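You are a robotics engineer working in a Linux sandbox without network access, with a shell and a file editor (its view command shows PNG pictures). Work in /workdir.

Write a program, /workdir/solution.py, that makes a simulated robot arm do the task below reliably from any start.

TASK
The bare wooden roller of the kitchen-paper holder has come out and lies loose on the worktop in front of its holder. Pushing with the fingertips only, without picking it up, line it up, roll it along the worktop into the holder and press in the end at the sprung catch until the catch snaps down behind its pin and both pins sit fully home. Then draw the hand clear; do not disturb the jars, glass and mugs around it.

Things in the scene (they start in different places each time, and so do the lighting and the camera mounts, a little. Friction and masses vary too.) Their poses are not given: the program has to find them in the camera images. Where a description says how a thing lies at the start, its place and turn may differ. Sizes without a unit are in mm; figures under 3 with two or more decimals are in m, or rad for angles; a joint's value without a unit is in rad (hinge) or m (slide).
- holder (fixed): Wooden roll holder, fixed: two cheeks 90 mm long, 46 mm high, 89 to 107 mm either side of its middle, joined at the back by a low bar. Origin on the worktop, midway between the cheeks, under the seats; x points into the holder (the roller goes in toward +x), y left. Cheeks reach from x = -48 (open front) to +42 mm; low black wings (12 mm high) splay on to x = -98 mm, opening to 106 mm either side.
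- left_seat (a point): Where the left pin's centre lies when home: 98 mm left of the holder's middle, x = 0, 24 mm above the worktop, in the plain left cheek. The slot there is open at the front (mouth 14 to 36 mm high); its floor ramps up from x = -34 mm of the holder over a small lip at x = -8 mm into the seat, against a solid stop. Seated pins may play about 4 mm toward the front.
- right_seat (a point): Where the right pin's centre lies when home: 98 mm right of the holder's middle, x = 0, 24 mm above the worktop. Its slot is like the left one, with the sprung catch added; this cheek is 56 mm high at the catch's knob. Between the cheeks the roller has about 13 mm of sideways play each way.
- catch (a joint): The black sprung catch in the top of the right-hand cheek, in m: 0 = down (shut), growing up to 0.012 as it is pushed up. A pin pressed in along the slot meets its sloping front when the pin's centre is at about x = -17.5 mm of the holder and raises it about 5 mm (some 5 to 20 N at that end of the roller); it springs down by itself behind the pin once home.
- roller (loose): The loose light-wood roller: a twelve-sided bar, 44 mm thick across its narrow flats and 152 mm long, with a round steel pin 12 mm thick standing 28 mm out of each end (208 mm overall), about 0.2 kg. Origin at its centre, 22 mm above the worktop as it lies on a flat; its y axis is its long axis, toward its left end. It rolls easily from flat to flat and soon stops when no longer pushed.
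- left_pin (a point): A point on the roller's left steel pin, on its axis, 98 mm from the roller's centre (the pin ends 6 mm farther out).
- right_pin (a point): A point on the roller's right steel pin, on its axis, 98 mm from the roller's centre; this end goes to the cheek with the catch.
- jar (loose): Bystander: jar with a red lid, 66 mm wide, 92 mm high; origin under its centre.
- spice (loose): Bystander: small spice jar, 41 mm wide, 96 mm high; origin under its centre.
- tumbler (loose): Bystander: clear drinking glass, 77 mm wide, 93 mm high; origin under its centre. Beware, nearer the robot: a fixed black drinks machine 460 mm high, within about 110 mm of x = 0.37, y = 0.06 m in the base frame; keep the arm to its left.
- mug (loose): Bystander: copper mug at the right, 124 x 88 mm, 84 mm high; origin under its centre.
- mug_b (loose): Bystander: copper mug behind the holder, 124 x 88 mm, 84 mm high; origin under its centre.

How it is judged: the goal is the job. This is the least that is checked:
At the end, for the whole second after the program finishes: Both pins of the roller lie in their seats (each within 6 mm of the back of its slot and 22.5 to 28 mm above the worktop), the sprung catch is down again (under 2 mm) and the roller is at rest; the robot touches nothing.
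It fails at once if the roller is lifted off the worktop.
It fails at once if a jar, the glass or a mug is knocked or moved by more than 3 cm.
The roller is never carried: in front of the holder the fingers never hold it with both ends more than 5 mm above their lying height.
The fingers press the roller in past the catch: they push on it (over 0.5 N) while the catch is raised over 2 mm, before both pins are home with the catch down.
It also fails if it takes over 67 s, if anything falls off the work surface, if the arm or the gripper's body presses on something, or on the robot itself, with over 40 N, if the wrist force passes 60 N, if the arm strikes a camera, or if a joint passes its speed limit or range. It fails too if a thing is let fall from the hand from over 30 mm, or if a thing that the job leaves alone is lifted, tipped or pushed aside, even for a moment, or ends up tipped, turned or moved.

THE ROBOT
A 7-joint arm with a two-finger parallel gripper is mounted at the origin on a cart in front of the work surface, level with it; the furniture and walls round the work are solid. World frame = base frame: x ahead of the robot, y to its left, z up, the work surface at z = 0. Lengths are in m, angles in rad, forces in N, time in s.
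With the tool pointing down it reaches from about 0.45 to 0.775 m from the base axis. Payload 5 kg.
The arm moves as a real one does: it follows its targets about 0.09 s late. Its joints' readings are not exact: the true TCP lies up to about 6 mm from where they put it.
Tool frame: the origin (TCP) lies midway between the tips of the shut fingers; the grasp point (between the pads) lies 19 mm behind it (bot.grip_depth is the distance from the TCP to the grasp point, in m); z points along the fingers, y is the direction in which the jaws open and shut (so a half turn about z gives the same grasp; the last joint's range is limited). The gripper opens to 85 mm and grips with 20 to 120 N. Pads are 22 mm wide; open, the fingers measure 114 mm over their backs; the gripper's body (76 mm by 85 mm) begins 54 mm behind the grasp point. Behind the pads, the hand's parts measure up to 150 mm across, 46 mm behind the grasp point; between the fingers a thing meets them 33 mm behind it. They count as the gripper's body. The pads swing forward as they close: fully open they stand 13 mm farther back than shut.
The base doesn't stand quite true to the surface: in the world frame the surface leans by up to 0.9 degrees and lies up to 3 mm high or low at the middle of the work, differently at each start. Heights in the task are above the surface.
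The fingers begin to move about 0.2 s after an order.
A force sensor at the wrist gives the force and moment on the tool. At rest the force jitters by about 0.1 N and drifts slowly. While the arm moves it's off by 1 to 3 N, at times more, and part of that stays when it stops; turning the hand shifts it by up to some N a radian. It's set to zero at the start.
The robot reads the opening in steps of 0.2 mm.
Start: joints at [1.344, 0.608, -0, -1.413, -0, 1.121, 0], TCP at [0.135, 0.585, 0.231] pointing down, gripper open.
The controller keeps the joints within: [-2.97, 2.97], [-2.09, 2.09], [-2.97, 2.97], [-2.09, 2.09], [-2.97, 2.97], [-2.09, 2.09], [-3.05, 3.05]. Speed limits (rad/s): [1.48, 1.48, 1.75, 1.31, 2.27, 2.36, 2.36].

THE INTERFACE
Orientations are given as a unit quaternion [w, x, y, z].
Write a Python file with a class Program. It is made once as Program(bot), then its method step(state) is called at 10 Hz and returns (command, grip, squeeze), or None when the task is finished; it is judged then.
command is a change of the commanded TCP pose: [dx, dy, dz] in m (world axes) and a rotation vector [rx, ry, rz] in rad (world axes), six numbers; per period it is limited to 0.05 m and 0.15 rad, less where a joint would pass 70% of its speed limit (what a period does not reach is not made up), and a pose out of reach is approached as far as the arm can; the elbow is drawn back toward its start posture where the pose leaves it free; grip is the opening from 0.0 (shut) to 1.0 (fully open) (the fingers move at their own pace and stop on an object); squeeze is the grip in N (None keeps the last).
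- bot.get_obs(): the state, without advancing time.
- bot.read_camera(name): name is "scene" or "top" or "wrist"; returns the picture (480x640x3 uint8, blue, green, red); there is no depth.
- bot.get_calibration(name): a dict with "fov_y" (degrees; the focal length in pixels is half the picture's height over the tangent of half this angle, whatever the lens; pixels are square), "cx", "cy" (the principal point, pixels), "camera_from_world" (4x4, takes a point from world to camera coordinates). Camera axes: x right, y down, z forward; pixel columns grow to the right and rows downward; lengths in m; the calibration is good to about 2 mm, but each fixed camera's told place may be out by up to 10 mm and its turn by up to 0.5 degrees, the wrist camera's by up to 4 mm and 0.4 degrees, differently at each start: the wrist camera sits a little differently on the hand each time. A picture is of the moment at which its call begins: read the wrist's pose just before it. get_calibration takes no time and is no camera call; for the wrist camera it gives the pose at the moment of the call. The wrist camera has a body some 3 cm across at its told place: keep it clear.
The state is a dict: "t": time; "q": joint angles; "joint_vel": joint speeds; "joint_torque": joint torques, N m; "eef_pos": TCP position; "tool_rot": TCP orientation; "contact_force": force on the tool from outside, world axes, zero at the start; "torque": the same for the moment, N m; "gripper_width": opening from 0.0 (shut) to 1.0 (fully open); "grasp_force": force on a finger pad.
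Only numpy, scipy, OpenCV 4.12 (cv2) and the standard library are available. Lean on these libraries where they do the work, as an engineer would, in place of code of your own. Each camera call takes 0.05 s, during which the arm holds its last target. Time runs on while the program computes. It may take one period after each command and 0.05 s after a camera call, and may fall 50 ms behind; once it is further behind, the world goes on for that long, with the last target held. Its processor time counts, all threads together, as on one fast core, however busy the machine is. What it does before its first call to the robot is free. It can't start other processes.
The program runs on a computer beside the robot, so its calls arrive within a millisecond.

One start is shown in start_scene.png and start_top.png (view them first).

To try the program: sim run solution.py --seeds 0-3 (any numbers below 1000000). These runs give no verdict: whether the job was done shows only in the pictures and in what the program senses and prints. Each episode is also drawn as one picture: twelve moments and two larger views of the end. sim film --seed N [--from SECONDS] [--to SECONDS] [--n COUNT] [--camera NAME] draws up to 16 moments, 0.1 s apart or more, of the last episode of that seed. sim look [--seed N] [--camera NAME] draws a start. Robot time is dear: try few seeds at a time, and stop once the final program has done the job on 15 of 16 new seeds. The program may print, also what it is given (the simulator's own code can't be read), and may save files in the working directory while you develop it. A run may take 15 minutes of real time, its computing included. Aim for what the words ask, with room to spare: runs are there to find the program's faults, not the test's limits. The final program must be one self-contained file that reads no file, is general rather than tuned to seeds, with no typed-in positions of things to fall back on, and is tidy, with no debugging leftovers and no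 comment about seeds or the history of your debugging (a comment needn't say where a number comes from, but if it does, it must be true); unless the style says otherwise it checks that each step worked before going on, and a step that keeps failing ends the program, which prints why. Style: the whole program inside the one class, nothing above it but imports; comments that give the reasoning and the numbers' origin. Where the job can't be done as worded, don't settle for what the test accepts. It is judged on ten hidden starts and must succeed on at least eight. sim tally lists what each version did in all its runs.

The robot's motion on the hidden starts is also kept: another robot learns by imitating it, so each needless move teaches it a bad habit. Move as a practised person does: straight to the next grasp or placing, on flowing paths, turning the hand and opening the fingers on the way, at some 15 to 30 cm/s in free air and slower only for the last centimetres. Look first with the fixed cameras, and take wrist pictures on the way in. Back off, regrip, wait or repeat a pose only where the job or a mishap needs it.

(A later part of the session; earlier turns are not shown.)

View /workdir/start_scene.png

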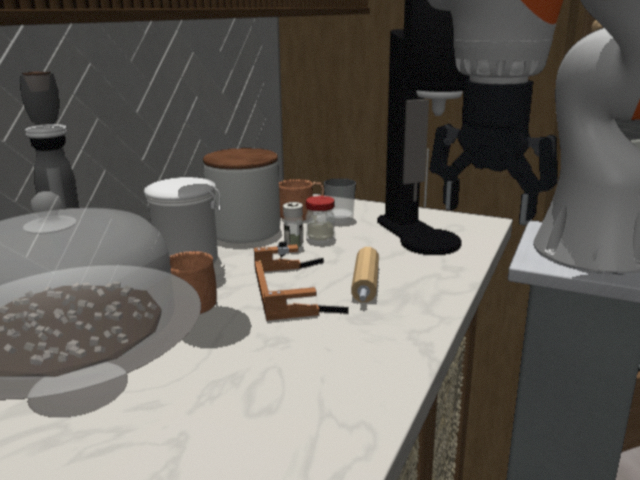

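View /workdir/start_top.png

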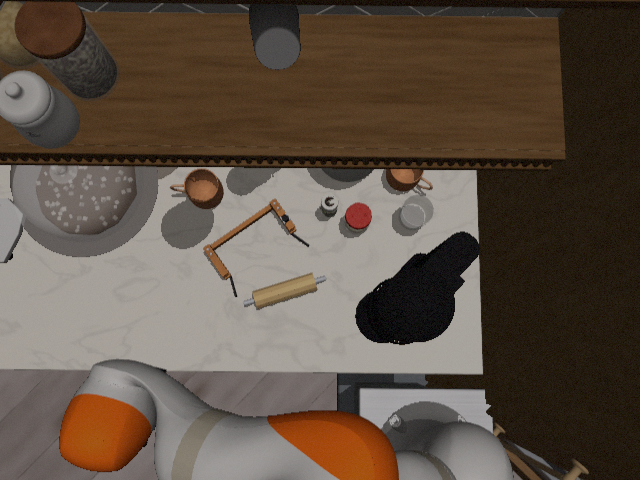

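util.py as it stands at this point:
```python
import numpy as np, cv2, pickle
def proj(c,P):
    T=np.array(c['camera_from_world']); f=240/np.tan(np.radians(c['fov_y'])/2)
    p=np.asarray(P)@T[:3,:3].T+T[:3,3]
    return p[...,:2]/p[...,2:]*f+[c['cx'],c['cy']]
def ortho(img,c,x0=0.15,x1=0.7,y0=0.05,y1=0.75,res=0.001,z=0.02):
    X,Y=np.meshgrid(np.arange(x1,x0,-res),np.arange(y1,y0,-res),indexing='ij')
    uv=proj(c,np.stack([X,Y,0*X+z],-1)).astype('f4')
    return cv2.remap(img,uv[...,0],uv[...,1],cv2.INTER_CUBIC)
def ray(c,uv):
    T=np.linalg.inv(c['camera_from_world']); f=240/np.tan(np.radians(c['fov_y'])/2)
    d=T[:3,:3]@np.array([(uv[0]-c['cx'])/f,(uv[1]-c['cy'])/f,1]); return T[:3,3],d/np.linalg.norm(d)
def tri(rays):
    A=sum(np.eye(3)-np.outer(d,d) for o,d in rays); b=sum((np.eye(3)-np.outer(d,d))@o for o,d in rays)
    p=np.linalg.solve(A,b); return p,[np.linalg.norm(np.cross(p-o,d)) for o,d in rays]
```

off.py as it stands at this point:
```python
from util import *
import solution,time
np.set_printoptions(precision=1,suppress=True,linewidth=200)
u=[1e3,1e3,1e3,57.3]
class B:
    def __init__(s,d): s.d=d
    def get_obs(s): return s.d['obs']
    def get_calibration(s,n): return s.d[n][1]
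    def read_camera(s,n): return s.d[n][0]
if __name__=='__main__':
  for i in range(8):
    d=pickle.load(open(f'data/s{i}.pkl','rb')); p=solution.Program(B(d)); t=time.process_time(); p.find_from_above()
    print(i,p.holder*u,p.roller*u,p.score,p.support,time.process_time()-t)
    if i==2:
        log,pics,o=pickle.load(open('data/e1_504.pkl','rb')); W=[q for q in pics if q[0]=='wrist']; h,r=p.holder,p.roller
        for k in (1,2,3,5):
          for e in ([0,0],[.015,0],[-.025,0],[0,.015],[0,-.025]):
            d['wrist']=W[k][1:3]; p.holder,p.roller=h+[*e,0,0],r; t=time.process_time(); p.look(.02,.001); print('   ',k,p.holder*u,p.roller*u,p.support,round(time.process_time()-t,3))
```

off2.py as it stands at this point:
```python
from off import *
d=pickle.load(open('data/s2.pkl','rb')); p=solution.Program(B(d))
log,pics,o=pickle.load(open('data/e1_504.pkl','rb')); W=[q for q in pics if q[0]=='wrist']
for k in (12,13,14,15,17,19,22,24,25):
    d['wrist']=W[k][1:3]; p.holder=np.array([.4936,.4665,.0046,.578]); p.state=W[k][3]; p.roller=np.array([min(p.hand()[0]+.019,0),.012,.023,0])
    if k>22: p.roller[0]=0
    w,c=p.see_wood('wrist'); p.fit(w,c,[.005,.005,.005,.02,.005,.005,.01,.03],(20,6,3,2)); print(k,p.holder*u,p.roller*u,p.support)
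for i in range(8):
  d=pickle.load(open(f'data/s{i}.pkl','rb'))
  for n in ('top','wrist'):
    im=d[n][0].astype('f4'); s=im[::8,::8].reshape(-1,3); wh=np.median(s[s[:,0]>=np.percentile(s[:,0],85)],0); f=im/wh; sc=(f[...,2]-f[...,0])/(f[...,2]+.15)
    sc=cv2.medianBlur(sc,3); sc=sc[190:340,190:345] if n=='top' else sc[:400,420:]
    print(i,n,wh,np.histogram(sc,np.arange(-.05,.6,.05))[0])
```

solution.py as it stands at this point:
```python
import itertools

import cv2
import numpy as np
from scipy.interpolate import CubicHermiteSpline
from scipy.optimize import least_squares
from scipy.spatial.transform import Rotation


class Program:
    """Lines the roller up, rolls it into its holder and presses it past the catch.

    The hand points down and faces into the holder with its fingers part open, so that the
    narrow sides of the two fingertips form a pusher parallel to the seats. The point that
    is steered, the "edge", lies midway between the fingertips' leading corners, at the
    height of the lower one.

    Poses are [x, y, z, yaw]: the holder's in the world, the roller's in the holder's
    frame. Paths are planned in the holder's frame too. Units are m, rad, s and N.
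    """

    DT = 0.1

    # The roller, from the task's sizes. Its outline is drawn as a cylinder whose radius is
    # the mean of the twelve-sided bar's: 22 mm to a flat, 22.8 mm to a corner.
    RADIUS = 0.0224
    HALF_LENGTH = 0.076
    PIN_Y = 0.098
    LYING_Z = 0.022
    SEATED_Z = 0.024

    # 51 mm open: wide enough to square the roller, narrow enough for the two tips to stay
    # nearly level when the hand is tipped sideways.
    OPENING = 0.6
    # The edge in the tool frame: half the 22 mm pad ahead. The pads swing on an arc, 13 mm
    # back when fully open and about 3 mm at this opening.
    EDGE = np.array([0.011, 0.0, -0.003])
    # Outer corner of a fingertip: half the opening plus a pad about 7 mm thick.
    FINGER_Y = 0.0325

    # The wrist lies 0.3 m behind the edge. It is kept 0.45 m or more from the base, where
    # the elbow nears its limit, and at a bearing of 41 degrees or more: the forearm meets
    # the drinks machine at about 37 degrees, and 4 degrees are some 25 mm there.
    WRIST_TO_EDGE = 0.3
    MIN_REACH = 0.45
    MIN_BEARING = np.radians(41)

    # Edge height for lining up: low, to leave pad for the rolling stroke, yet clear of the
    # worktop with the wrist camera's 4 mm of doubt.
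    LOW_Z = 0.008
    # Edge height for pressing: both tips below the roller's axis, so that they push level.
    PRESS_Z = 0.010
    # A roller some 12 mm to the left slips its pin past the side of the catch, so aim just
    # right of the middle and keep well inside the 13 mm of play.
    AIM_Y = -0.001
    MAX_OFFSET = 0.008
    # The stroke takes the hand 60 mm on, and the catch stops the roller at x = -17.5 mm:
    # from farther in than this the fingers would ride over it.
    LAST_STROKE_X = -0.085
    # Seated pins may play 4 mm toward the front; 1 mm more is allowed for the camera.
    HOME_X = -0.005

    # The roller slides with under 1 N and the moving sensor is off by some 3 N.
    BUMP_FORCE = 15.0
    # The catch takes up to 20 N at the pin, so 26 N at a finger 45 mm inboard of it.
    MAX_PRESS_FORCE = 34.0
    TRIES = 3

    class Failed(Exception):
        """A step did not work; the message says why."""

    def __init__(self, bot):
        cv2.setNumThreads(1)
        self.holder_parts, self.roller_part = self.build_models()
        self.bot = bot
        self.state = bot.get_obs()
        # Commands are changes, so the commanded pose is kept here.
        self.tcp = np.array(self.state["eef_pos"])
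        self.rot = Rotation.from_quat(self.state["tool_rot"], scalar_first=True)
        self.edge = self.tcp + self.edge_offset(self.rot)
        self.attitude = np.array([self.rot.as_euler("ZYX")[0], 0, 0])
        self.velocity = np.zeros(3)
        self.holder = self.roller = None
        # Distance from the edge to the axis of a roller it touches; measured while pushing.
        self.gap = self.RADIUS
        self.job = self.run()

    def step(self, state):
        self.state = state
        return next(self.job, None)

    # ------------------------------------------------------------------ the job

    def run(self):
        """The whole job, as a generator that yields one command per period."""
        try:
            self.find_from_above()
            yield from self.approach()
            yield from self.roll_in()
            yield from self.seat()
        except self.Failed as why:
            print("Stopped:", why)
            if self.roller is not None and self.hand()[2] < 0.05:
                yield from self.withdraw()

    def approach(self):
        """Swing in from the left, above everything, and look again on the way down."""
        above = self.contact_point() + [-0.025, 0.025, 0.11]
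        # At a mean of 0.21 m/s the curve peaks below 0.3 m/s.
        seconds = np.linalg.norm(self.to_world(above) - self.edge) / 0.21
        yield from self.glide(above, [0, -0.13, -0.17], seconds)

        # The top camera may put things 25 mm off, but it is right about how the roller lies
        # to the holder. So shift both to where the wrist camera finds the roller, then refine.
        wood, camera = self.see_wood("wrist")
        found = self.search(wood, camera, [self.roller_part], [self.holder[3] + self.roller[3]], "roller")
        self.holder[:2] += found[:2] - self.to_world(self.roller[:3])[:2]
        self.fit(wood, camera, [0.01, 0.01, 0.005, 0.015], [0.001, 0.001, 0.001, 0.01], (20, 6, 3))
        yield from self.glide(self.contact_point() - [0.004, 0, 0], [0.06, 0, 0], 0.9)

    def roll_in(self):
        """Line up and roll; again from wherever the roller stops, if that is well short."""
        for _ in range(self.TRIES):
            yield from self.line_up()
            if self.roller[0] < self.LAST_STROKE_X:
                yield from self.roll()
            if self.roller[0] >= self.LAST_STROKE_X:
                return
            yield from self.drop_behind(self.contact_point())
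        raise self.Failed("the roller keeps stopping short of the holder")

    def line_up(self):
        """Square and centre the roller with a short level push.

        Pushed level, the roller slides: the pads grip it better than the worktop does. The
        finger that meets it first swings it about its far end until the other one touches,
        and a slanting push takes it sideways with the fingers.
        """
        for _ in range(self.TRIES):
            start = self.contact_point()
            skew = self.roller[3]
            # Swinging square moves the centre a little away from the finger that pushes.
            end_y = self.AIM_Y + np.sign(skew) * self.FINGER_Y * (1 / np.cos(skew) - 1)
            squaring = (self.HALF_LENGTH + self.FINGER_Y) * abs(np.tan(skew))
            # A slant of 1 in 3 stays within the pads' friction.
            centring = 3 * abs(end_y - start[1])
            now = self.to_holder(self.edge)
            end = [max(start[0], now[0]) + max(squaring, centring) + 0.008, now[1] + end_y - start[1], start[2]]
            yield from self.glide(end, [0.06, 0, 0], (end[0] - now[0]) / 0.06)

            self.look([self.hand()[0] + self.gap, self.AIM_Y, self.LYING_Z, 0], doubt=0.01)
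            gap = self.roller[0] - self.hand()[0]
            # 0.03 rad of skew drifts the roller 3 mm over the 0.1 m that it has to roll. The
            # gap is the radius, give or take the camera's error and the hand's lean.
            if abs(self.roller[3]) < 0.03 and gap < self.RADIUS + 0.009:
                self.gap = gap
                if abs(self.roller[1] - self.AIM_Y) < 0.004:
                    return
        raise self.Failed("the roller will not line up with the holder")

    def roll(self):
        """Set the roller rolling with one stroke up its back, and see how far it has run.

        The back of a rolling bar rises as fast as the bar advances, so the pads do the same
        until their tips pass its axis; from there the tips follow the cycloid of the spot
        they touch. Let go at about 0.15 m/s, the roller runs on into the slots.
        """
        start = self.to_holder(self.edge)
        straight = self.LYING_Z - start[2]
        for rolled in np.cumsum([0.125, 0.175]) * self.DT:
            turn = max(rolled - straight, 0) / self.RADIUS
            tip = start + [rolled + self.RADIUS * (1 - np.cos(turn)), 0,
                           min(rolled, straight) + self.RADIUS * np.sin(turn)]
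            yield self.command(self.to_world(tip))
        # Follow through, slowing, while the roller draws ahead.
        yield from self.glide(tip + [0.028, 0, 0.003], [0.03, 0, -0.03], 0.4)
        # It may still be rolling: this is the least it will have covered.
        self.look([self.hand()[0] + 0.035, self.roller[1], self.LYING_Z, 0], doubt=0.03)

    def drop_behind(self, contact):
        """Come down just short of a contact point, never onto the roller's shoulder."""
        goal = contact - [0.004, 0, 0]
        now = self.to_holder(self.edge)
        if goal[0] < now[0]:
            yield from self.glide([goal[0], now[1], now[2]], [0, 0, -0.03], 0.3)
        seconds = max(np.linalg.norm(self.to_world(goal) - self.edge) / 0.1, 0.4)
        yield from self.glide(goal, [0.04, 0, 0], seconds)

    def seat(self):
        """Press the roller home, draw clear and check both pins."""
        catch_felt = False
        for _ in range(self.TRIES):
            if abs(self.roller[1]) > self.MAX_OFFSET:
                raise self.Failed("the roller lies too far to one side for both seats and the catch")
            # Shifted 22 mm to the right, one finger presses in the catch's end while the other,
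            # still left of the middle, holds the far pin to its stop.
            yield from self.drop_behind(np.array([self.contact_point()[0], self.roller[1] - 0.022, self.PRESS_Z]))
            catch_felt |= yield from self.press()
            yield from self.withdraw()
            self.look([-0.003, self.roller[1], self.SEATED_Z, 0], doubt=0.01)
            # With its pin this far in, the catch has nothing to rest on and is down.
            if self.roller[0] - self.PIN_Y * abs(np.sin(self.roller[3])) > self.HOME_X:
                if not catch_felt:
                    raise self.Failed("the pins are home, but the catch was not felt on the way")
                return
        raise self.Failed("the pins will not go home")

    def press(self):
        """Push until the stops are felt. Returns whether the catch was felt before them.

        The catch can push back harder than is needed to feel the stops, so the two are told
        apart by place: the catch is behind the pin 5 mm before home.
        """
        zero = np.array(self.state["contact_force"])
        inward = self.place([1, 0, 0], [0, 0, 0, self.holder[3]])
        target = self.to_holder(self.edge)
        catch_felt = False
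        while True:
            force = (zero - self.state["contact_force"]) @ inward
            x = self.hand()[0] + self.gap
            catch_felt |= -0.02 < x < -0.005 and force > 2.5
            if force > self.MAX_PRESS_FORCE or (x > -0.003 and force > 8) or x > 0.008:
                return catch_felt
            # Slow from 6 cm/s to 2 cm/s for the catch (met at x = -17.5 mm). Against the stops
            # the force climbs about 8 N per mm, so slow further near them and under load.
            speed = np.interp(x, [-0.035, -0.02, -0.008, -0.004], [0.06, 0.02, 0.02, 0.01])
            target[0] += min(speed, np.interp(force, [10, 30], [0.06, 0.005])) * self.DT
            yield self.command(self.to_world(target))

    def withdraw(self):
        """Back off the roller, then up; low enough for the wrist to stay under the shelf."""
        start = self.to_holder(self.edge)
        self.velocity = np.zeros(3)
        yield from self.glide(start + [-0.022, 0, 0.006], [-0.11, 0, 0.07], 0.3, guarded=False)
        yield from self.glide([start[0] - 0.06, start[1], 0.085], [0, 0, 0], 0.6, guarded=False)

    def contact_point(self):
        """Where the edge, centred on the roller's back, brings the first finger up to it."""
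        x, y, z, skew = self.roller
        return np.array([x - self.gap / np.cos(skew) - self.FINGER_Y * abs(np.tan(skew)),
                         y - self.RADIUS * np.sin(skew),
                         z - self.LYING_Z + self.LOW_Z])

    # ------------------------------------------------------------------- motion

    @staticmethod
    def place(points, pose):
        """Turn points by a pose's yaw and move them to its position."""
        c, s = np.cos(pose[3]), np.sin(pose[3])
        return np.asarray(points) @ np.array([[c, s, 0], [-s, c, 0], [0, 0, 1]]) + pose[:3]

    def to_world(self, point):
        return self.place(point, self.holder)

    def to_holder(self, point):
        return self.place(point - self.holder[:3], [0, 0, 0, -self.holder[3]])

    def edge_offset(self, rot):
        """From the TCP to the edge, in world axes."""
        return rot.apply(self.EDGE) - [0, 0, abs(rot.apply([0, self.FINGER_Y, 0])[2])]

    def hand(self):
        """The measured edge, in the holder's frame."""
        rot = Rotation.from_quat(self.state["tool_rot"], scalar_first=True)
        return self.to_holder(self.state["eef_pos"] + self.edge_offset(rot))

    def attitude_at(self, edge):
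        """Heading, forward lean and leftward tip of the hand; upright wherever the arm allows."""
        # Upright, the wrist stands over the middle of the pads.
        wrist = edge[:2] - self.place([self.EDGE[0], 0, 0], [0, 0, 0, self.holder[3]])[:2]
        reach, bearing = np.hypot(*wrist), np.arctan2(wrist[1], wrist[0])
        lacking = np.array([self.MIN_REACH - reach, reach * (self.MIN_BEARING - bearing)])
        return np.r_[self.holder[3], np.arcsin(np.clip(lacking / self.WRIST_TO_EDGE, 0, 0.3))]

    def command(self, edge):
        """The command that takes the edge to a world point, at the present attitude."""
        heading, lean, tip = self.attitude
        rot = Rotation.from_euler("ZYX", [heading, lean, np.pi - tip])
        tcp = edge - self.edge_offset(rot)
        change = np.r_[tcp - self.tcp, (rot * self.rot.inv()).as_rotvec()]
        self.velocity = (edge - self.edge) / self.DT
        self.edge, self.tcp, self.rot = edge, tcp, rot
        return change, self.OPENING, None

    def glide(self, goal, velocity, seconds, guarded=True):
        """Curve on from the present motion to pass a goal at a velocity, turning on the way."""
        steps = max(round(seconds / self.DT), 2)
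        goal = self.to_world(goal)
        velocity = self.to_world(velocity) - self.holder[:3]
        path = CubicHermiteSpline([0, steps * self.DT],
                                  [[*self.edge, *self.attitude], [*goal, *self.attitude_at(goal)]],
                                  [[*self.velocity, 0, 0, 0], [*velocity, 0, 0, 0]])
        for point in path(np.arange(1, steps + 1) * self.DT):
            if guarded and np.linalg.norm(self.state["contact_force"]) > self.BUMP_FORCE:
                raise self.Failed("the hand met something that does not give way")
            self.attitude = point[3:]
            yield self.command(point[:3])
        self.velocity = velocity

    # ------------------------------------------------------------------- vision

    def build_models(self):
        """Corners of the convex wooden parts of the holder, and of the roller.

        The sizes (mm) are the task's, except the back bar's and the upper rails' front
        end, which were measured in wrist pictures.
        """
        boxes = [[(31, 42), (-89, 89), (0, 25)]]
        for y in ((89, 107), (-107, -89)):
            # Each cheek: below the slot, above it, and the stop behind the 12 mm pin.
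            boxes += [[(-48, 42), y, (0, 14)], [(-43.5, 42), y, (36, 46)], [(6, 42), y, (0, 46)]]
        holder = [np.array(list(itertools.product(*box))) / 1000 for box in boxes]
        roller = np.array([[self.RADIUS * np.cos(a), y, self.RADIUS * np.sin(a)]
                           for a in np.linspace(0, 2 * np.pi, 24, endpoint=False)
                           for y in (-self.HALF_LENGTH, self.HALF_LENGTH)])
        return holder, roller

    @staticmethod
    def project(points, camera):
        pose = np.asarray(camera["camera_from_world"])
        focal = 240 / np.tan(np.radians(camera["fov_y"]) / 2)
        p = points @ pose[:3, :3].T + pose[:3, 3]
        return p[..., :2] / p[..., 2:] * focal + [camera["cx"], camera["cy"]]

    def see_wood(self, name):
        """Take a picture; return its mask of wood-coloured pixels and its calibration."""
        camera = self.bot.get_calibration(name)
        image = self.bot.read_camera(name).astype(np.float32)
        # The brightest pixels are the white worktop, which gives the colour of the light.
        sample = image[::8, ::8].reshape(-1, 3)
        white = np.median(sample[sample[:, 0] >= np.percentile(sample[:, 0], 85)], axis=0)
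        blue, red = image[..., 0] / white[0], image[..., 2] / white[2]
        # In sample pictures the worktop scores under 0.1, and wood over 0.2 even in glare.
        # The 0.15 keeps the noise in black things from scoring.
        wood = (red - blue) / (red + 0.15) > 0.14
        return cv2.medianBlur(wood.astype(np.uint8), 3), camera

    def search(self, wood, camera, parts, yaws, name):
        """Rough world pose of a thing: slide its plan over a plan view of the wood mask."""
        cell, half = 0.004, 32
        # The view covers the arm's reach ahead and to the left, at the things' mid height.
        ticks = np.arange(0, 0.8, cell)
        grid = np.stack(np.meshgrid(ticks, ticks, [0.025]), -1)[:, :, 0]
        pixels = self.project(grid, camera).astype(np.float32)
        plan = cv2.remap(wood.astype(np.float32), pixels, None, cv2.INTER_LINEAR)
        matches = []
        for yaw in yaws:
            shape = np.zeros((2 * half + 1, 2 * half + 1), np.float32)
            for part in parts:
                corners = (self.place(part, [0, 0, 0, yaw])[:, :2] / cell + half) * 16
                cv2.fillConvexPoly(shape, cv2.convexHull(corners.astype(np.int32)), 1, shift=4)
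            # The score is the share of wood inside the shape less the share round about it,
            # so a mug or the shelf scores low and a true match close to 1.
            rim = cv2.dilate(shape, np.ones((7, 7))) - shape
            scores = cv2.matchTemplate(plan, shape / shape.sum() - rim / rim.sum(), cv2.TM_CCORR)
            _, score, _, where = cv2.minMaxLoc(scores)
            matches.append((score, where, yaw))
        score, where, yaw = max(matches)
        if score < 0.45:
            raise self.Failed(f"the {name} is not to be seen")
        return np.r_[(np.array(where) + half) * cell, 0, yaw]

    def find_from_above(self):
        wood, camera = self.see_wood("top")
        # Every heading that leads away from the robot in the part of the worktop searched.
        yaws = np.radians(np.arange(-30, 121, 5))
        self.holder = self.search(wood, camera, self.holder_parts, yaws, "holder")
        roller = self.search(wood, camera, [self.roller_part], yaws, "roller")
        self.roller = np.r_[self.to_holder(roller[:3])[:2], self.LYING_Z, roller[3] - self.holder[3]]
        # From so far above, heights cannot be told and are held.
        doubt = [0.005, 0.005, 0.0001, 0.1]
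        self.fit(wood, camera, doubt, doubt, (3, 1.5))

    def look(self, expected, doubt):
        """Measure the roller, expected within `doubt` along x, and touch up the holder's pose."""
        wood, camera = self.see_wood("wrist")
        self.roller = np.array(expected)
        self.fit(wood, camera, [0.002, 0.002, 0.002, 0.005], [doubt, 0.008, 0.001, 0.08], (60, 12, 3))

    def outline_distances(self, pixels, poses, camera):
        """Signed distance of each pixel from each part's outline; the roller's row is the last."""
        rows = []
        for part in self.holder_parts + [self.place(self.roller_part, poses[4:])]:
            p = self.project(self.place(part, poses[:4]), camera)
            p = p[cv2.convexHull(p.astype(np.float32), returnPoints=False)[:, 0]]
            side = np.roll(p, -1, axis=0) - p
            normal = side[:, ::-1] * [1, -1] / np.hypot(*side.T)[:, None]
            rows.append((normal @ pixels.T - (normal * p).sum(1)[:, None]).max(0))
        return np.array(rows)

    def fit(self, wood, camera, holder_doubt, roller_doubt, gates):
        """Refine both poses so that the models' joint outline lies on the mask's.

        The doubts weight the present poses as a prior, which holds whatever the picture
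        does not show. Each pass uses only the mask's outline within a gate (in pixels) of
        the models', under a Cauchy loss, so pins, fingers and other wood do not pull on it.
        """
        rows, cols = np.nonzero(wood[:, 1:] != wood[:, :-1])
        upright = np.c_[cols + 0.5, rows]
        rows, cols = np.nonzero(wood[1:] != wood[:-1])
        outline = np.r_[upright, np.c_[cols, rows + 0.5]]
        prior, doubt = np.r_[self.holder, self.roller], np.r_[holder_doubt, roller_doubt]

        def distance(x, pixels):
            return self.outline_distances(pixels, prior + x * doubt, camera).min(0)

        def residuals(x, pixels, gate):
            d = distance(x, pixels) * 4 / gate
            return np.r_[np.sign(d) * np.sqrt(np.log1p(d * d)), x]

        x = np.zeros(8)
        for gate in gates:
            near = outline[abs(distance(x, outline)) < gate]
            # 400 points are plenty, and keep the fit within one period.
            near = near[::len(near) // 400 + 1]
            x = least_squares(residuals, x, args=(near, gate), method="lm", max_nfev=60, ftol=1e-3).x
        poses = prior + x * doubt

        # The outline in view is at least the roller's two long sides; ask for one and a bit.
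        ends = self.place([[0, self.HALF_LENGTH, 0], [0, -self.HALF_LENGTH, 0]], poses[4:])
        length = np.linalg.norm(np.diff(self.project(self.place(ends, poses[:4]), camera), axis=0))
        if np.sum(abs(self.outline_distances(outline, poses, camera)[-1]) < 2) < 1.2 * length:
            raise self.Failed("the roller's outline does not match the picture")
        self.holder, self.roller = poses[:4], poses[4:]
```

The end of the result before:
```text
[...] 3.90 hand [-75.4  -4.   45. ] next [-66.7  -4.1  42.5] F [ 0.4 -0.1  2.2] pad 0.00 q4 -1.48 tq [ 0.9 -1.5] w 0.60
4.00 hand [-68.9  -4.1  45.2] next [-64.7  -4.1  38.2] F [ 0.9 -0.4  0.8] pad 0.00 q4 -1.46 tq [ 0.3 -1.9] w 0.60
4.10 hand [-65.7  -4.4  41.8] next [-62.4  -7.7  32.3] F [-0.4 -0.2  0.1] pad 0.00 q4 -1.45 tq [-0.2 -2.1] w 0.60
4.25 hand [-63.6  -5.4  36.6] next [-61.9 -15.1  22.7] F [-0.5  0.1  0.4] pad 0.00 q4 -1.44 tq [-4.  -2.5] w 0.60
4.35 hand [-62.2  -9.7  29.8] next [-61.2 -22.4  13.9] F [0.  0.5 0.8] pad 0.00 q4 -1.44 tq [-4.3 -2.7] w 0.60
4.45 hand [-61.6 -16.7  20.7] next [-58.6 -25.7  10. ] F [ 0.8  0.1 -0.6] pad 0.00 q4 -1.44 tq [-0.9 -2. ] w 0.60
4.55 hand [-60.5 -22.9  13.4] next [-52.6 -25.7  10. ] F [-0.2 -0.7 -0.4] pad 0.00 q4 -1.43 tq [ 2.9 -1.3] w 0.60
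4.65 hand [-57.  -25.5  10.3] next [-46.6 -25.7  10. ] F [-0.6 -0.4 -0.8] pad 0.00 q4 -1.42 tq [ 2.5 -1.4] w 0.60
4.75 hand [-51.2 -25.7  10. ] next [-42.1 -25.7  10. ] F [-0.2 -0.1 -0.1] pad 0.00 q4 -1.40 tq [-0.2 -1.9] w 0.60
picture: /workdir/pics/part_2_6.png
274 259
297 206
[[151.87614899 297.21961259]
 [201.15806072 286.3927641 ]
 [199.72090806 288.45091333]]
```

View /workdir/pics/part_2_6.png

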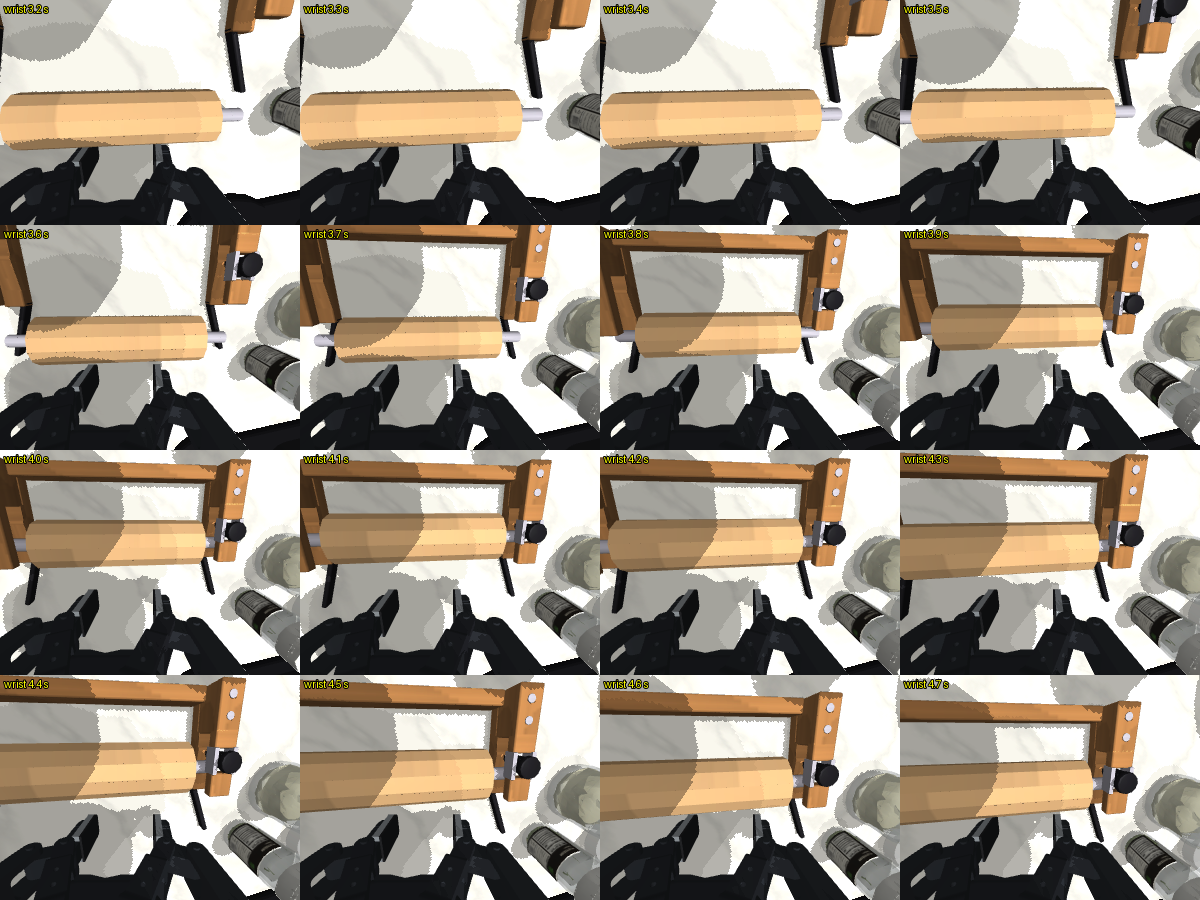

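```bash
cd /workdir; python3 - <<'E'
s=open('solution.py').read()
def rep(a,b):
    global s
    assert s.count(a)==1,a
    s=s.replace(a,b)
def between(a,b,new):
    global s
    i=s.index(a); j=s.index(b,i); s=s[:i]+new+s[j:]
between('    def contact_point','    # ---------------------------------------------------------------'+'---- motion','''    def hand_shift(self):
        """How far the hand stands toward the roller's trailing end, to turn it sooner.

        At most 18 mm, so that the other finger still lands beyond the roller's middle.
        """
        return np.clip(0.12 * self.roller[3], -0.018, 0.018)

    def contact_point(self):
        """Where the edge is when the first finger meets the roller's back."""
        x, y, z, skew = self.roller
        arm = self.FINGER_Y + abs(self.hand_shift())
        return np.array([x - self.gap / np.cos(skew) - arm * abs(np.tan(skew)),
                         y - self.RADIUS * np.sin(skew) + self.hand_shift(),
                         z - self.LYING_Z + self.LOW_Z])

''')
between("            skew = self.roller[3]\n","            yield from self.glide(end, [0.06",'''            _, y, _, skew = self.roller
            arm = self.FINGER_Y + abs(self.hand_shift())
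            # Pushed at a distance `arm` from its middle, the roller was seen to turn about a
            # point (66 mm)^2 / arm on the other side of it.
            squaring = (arm + 0.066 ** 2 / arm) * abs(np.tan(skew))
            # The turn itself takes the middle sideways; the push makes up the rest, at a slant
            # of at most 1 in 3, which is within the pads' friction.
            swing = self.RADIUS * np.sin(skew) + np.sign(skew) * arm * (1 / np.cos(skew) - 1)
            sideways = self.AIM_Y - (y - swing)
            now = self.to_holder(self.edge)
            end = [max(start[0], now[0]) + max(squaring, 3 * abs(sideways)) + 0.008, now[1] + sideways, start[2]]
''')
rep("swings it about its far end until","swings it round until")
rep("LAST_STROKE_X = -0.085","LAST_STROKE_X = -0.078")
open('solution.py','w').write(s)
E
python3 -c "
from util import *
im=pickle.load(open('data/s6.pkl','rb'))['wrist'][0]; m=im.max(2)[270:330,100:190]<45; print('open tip row',np.nonzero(m.sum(1)>2)[0][0]+270)"
cat solution.py devtail.py > dev.py; sim run dev.py --seeds 0-4
```

```text
open tip row 308
seed 0: ran (8.45 s)
  peaks (forces smoothed over 0.04 s; joint_speed as a share of its limit): {'wrist_N': 10.34, 'joint_speed': 0.5}
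  printed:
    t 0.00 H [525.9 434.4   0.   32.5] R [-131.5    7.4   22.     8.8] hand [-241.4  344.3  234.3] gap 22.4 32 ms
    t 1.55 H [518.7 429.4   7.6  32.3] R [-132.4    7.5   21.7    9. ] hand [-178.7   58.9  122.8] gap 22.4 36 ms
    t 3.10 H [519.6 430.1   9.7  32.2] R [-118.3    0.8   20.8    1.8] hand [-139.2   17.6    5.5] gap 22.4 48 ms
    t 3.35 H [519.  429.8  10.1  32.4] R [-106.1   -0.4   20.7    0.2] hand [-126.   17.    6.] gap 22.4 44 ms
    t 4.00 H [518.4 429.7   8.7  32.4] R [-28.9  -1.   23.7  -0.2] hand [-59.3  16.3  43.1] gap 19.9 52 ms
    t 7.05 H [517.7 429.7  10.1  32.3] R [ 0.5 -2.9 25.4  0.1] hand [-75.4 -23.5  80. ] gap 19.9 75 ms
    /workdir/data/r_525_434.pkl end 7.05
seed 1: ran (8.5 s)
  peaks (forces smoothed over 0.04 s; joint_speed as a share of its limit): {'wrist_N': 14.18, 'joint_speed': 0.51}
  printed:
    t 0.00 H [509.3 484.6   0.   44.4] R [-146.6   -2.4   22.    -3.3] hand [-188.2  339.3  234.3] gap 22.4 27 ms
    t 1.65 H [514.  470.    5.2  44.2] R [-147.7   -2.4   21.4   -3.2] hand [-189.3   41.8  125.1] gap 22.4 48 ms
    t 2.90 H [513.9 469.9   5.4  44.2] R [-140.3   -1.3   22.    -0.1] hand [-161.    -7.9    7.2] gap 22.4 36 ms
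    t 3.55 H [514.6 470.5   5.7  44.4] R [-62.9  -0.5  22.5   0. ] hand [-95.1  -7.4  42. ] gap 20.7 58 ms
    t 7.10 H [513.7 470.1   5.1  44.1] R [ 0.4 -1.7 24.8  0.2] hand [-75.5 -23.2  82. ] gap 20.7 52 ms
    /workdir/data/r_509_484.pkl end 7.1
seed 2: ran (8.4 s)
  peaks (forces smoothed over 0.04 s; joint_speed as a share of its limit): {'wrist_N': 13.25, 'joint_speed': 0.54}
  printed:
    t 0.00 H [504.2 475.2   0.   33.6] R [-139.     3.5   22.   -16.7] hand [-239.3  302.9  234.3] gap 22.4 32 ms
    t 1.55 H [495.3 464.3   2.9  33.2] R [-139.2    5.    22.   -16.8] hand [-189.4   31.8  127.5] gap 22.4 44 ms
    t 3.40 H [495.6 465.4   1.3  33.1] R [-112.     1.2   24.7    0.7] hand [-131.1  -21.9    9.5] gap 22.4 46 ms
    t 4.05 H [494.4 466.1   3.8  33.1] R [-29.5  -0.2  24.    0.1] hand [-62.4 -23.5  41.4] gap 19.1 56 ms
    t 7.00 H [493.4 466.1   5.3  33.3] R [ 0.1 -1.8 25.7 -0.2] hand [-74.7 -22.5  79.9] gap 19.1 48 ms
    /workdir/data/r_504_475.pkl end 7.0
seed 3: ran (8.9 s)
  peaks (forces smoothed over 0.04 s; joint_speed as a share of its limit): {'wrist_N': 16.0, 'joint_speed': 0.48}
  printed:
    t 0.00 H [479.5 447.2  -0.   40.2] R [-154.2   -1.2   22.   -13. ] hand [-165.8  333.9  234.3] gap 22.4 35 ms
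    t 1.75 H [480.5 453.    1.1  39.8] R [-154.2   -1.2   22.   -13.2] hand [-217.8   17.4  129.2] gap 22.4 40 ms
    t 3.40 H [482.2 453.9   1.7  39.9] R [-133.2    0.2   22.2   -0.1] hand [-155.6  -19.6    7.5] gap 22.4 52 ms
    t 4.05 H [481.6 453.6   4.6  39.4] R [-55.1  -1.   21.6   0.5] hand [-88.3 -20.8  39.7] gap 22.4 68 ms
    t 7.50 H [480.9 453.8   3.5  39.6] R [-0.2 -0.9 26.  -0.1] hand [-77.5 -23.4  82.4] gap 22.4 48 ms
    /workdir/data/r_479_447.pkl end 7.5
seed 4: ran (8.6 s)
  peaks (forces smoothed over 0.04 s; joint_speed as a share of its limit): {'wrist_N': 11.05, 'joint_speed': 0.51}
  printed:
    t 0.00 H [504.3 408.4  -0.   33.5] R [-136.2   -2.2   22.   -12.6] hand [-203.   358.3  234.3] gap 22.4 28 ms
    t 1.85 H [511.8 403.5   3.6  33.7] R [-136.2   -2.2   22.1  -12.5] hand [-198.7   30.2  126.7] gap 22.4 34 ms
    t 3.50 H [514.  403.8   3.2  33.9] R [-116.1    0.4   23.7    0.1] hand [-138.7  -18.5    8.5] gap 22.4 40 ms
    t 4.15 H [513.3 404.5   3.7  33.6] R [-31.8  -1.4  23.4  -0.1] hand [-71.2 -20.1  42.8] gap 22.6 56 ms
    t 7.20 H [513.2 404.3   3.7  33.4] R [ 0.3 -2.  25.6  0.1] hand [-77.9 -23.6  81.3] gap 22.6 55 ms
    /workdir/data/r_504_408.pkl end 7.2
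seed 0 drawn, picture: /workdir/pics/film_20_0.png
seed 1 drawn, picture: /workdir/pics/film_20_1.png
seed 2 drawn, picture: /workdir/pics/film_20_2.png
seed 3 drawn, picture: /workdir/pics/film_20_3.png
seed 4 drawn, picture: /workdir/pics/film_20_4.png
5 run
```

```bash
cd /workdir; cat > margins.py <<'E'
from off import *
import glob
d=pickle.load(open('data/s2.pkl','rb')); p=solution.Program(B(d))
for f in sorted(glob.glob('data/r_*')):
    log,pics=pickle.load(open(f,'rb')); R=[]
    for q in pics:
        if len(q)<5: continue
        d[q[0]]=(q[1],q[2]); w,c=p.see_wood(q[0]); poses=q[4]
        r,cc=np.nonzero(w[:,1:]!=w[:,:-1]); a=np.c_[cc+.5,r]; r,cc=np.nonzero(w[1:]!=w[:-1]); o=np.r_[a,np.c_[cc,r+.5]]
        e=p.place([[0,.076,0],[0,-.076,0]],poses[4:]); L=np.linalg.norm(np.diff(p.project(p.place(e,poses[:4]),c),axis=0))
        R.append(np.sum(abs(p.outline_distances(o,poses,c)[-1])<2)/L)
    t=np.array([l[0]['t'] for l in log]); P=np.array([l[0]['eef_pos'] for l in log]); H=np.array([l[1] for l in log]); pad=np.array([l[0]['grasp_force'] for l in log])
    v=np.linalg.norm(np.diff(P,axis=0),axis=1)/np.diff(t)
    top=np.argmax(H[:,2]*(t>2.9)*(t<5)); k=top+np.argmax(pad[top:]>.1); m=np.argmax(pad)
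    print(f,'support',np.array(R),'vmax %.2f'%v.max(),'first touch after stroke',H[k]*1e3,'catch %.1f'%(2*pad[k:m-2].max() if m-2>k else 0),'stop x %.1f'%(H[m][0]*1e3),'q4 %.2f'%min(l[0]['q'][3] for l in log), 'tq1 %.1f'%max(abs(l[0]['joint_torque'][0]) for l in log[k:]))
E
python3 margins.py
python3 - <<'E'
s=open('solution.py').read()
def rep(a,b):
    global s
    assert s.count(a)==1,a
    s=s.replace(a,b)
rep('''            now = self.to_holder(self.edge)
            end = [max(start[0], now[0]) + max(squaring, 3 * abs(sideways)) + 0.008,''','''            now = self.to_holder(self.edge)
            # 11 mm more cover the arm's lag (5 mm at this speed) and the camera's error.
            end = [max(start[0], now[0]) + max(squaring, 3 * abs(sideways)) + 0.011,''')
rep("if goal[0] < now[0]:","if goal[0] < now[0] - 0.003:")
rep("Let go at about 0.15 m/s, the roller runs on into the slots.","Sent off at these speeds (m/s), the roller runs on into the slots.")
rep("the catch is behind the pin 5 mm before home.","the catch stops resisting about 4 mm before home.")
rep("(x > -0.003 and force > 8)","(x > -0.002 and force > 8)")
rep("        # The outline in view is at least the roller's two long sides; ask for one and a bit.","        # A true fit matches most of both long sides of the roller; a false one, one at best.")
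rep('''            if self.roller[0] - self.PIN_Y * abs(np.sin(self.roller[3])) > self.HOME_X:
                if not catch_felt:
                    raise self.Failed("the pins are home, but the catch was not felt on the way")
''','''            pins = self.place([[0, self.PIN_Y, 0], [0, -self.PIN_Y, 0]], self.roller)[:, 0]
            if pins.min() > self.HOME_X:
                if not catch_felt:
                    raise self.Failed("the pins are home, but the catch was not felt on the way")
                print(f"Done: past the catch, pins at x = {pins[0] * 1000:.1f} and {pins[1] * 1000:.1f} mm,"
                      f" roller at y = {self.roller[1] * 1000:.1f} mm.")
''')
rep("            # With its pin this far in, the catch has nothing to rest on and is down.\n","            # With its pin home, the catch has nothing to rest on and is down.\n")
open('solution.py','w').write(s)
# fault injection: a feeble first stroke and a first press that gives up early
f=s.replace("np.cumsum([0.125, 0.175])","np.cumsum([0.125, 0.175] if self.__dict__.setdefault('n',[]).append(1) or len(self.n)>1 else [0.04]*6)").replace("or x > 0.008:","or x > (0.008 if hasattr(self,'m') else -0.016):\n                self.m=1")
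open('fault.py','w').write(f+open('devtail.py').read())
E
sim run fault.py --seeds 3
```

```text
data/r_478_371.pkl support [3.5 3.1 2.8 2.6 2.4] vmax 0.27 first touch after stroke [-42.7 -22.6  10. ] catch 7.3 stop x -20.2 q4 -2.00 tq1 1.6
data/r_479_447.pkl support [3.4 3.3 2.4 2.5 2.4] vmax 0.27 first touch after stroke [-41.5 -23.   10. ] catch 7.1 stop x -21.4 q4 -1.99 tq1 1.0
data/r_496_415.pkl support [3.3 3.4 2.5 2.5 2.6] vmax 0.27 first touch after stroke [-43.6 -13.5  14. ] catch 6.0 stop x -23.6 q4 -2.01 tq1 1.6
data/r_504_408.pkl support [3.3 3.3 2.4 2.6 2.5] vmax 0.27 first touch after stroke [-45.8 -23.4  10. ] catch 6.8 stop x -21.1 q4 -1.98 tq1 1.7
data/r_504_475.pkl support [3.2 3.4 2.4 2.6 2.5] vmax 0.27 first touch after stroke [-40.8 -22.2  10. ] catch 6.4 stop x -18.6 q4 -1.90 tq1 1.9
data/r_509_484.pkl support [3.6 3.  2.6 2.9 2.5] vmax 0.28 first touch after stroke [-40.6 -22.5  10. ] catch 7.5 stop x -19.7 q4 -1.84 tq1 1.7
data/r_512_470.pkl support [3.6 3.2 2.9 2.9 2.6 2.5] vmax 0.27 first touch after stroke [-41.6 -25.7  10. ] catch 6.9 stop x -20.5 q4 -1.88 tq1 1.7
data/r_525_434.pkl support [3.5 3.1 3.1 3.  2.5 2.4] vmax 0.28 first touch after stroke [-51.4 -22.6  10.2] catch 7.0 stop x -19.0 q4 -1.86 tq1 2.3
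seed 3: ran (13.2 s)
  peaks (forces smoothed over 0.04 s; joint_speed as a share of its limit): {'wrist_N': 8.0, 'joint_speed': 0.37}
  printed:
    t 0.00 H [479.5 447.2  -0.   40.2] R [-154.2   -1.2   22.   -13. ] hand [-165.8  333.9  234.3] gap 22.4 32 ms
    t 1.75 H [480.5 453.    1.1  39.8] R [-154.2   -1.2   22.   -13.2] hand [-217.8   17.4  129.2] gap 22.4 40 ms
    t 3.50 H [483.7 453.2   1.9  39.9] R [-130.8    1.7   22.    -0.1] hand [-153.2  -18.     7.3] gap 22.4 44 ms
    t 4.55 H [481.5 454.2   3.6  39.5] R [-84.2  -1.5  22.2   0.7] hand [-97.6 -21.   33.8] gap 22.4 52 ms
    t 5.60 H [482.1 453.6   4.4  39.4] R [-76.1  -0.7  20.4   0.1] hand [-98.5   0.9   7.4] gap 22.4 48 ms
    t 8.55 H [481.2 453.5   3.1  39.6] R [-13.4  -2.5  24.1  -6.4] hand [-94.  -22.9  82.6] gap 22.4 56 ms
    t 11.80 H [480.9 453.7   3.6  39.5] R [-0.1 -0.8 25.1  0. ] hand [-78.6 -24.9  80.8] gap 22.4 55 ms
    Done: past the catch, pins at x = -0.2 and -0.1 mm, roller at y = -0.8 mm.
    /workdir/data/r_479_447.pkl end 11.8
seed 3 drawn, picture: /workdir/pics/film_21_3.png
1 run
```

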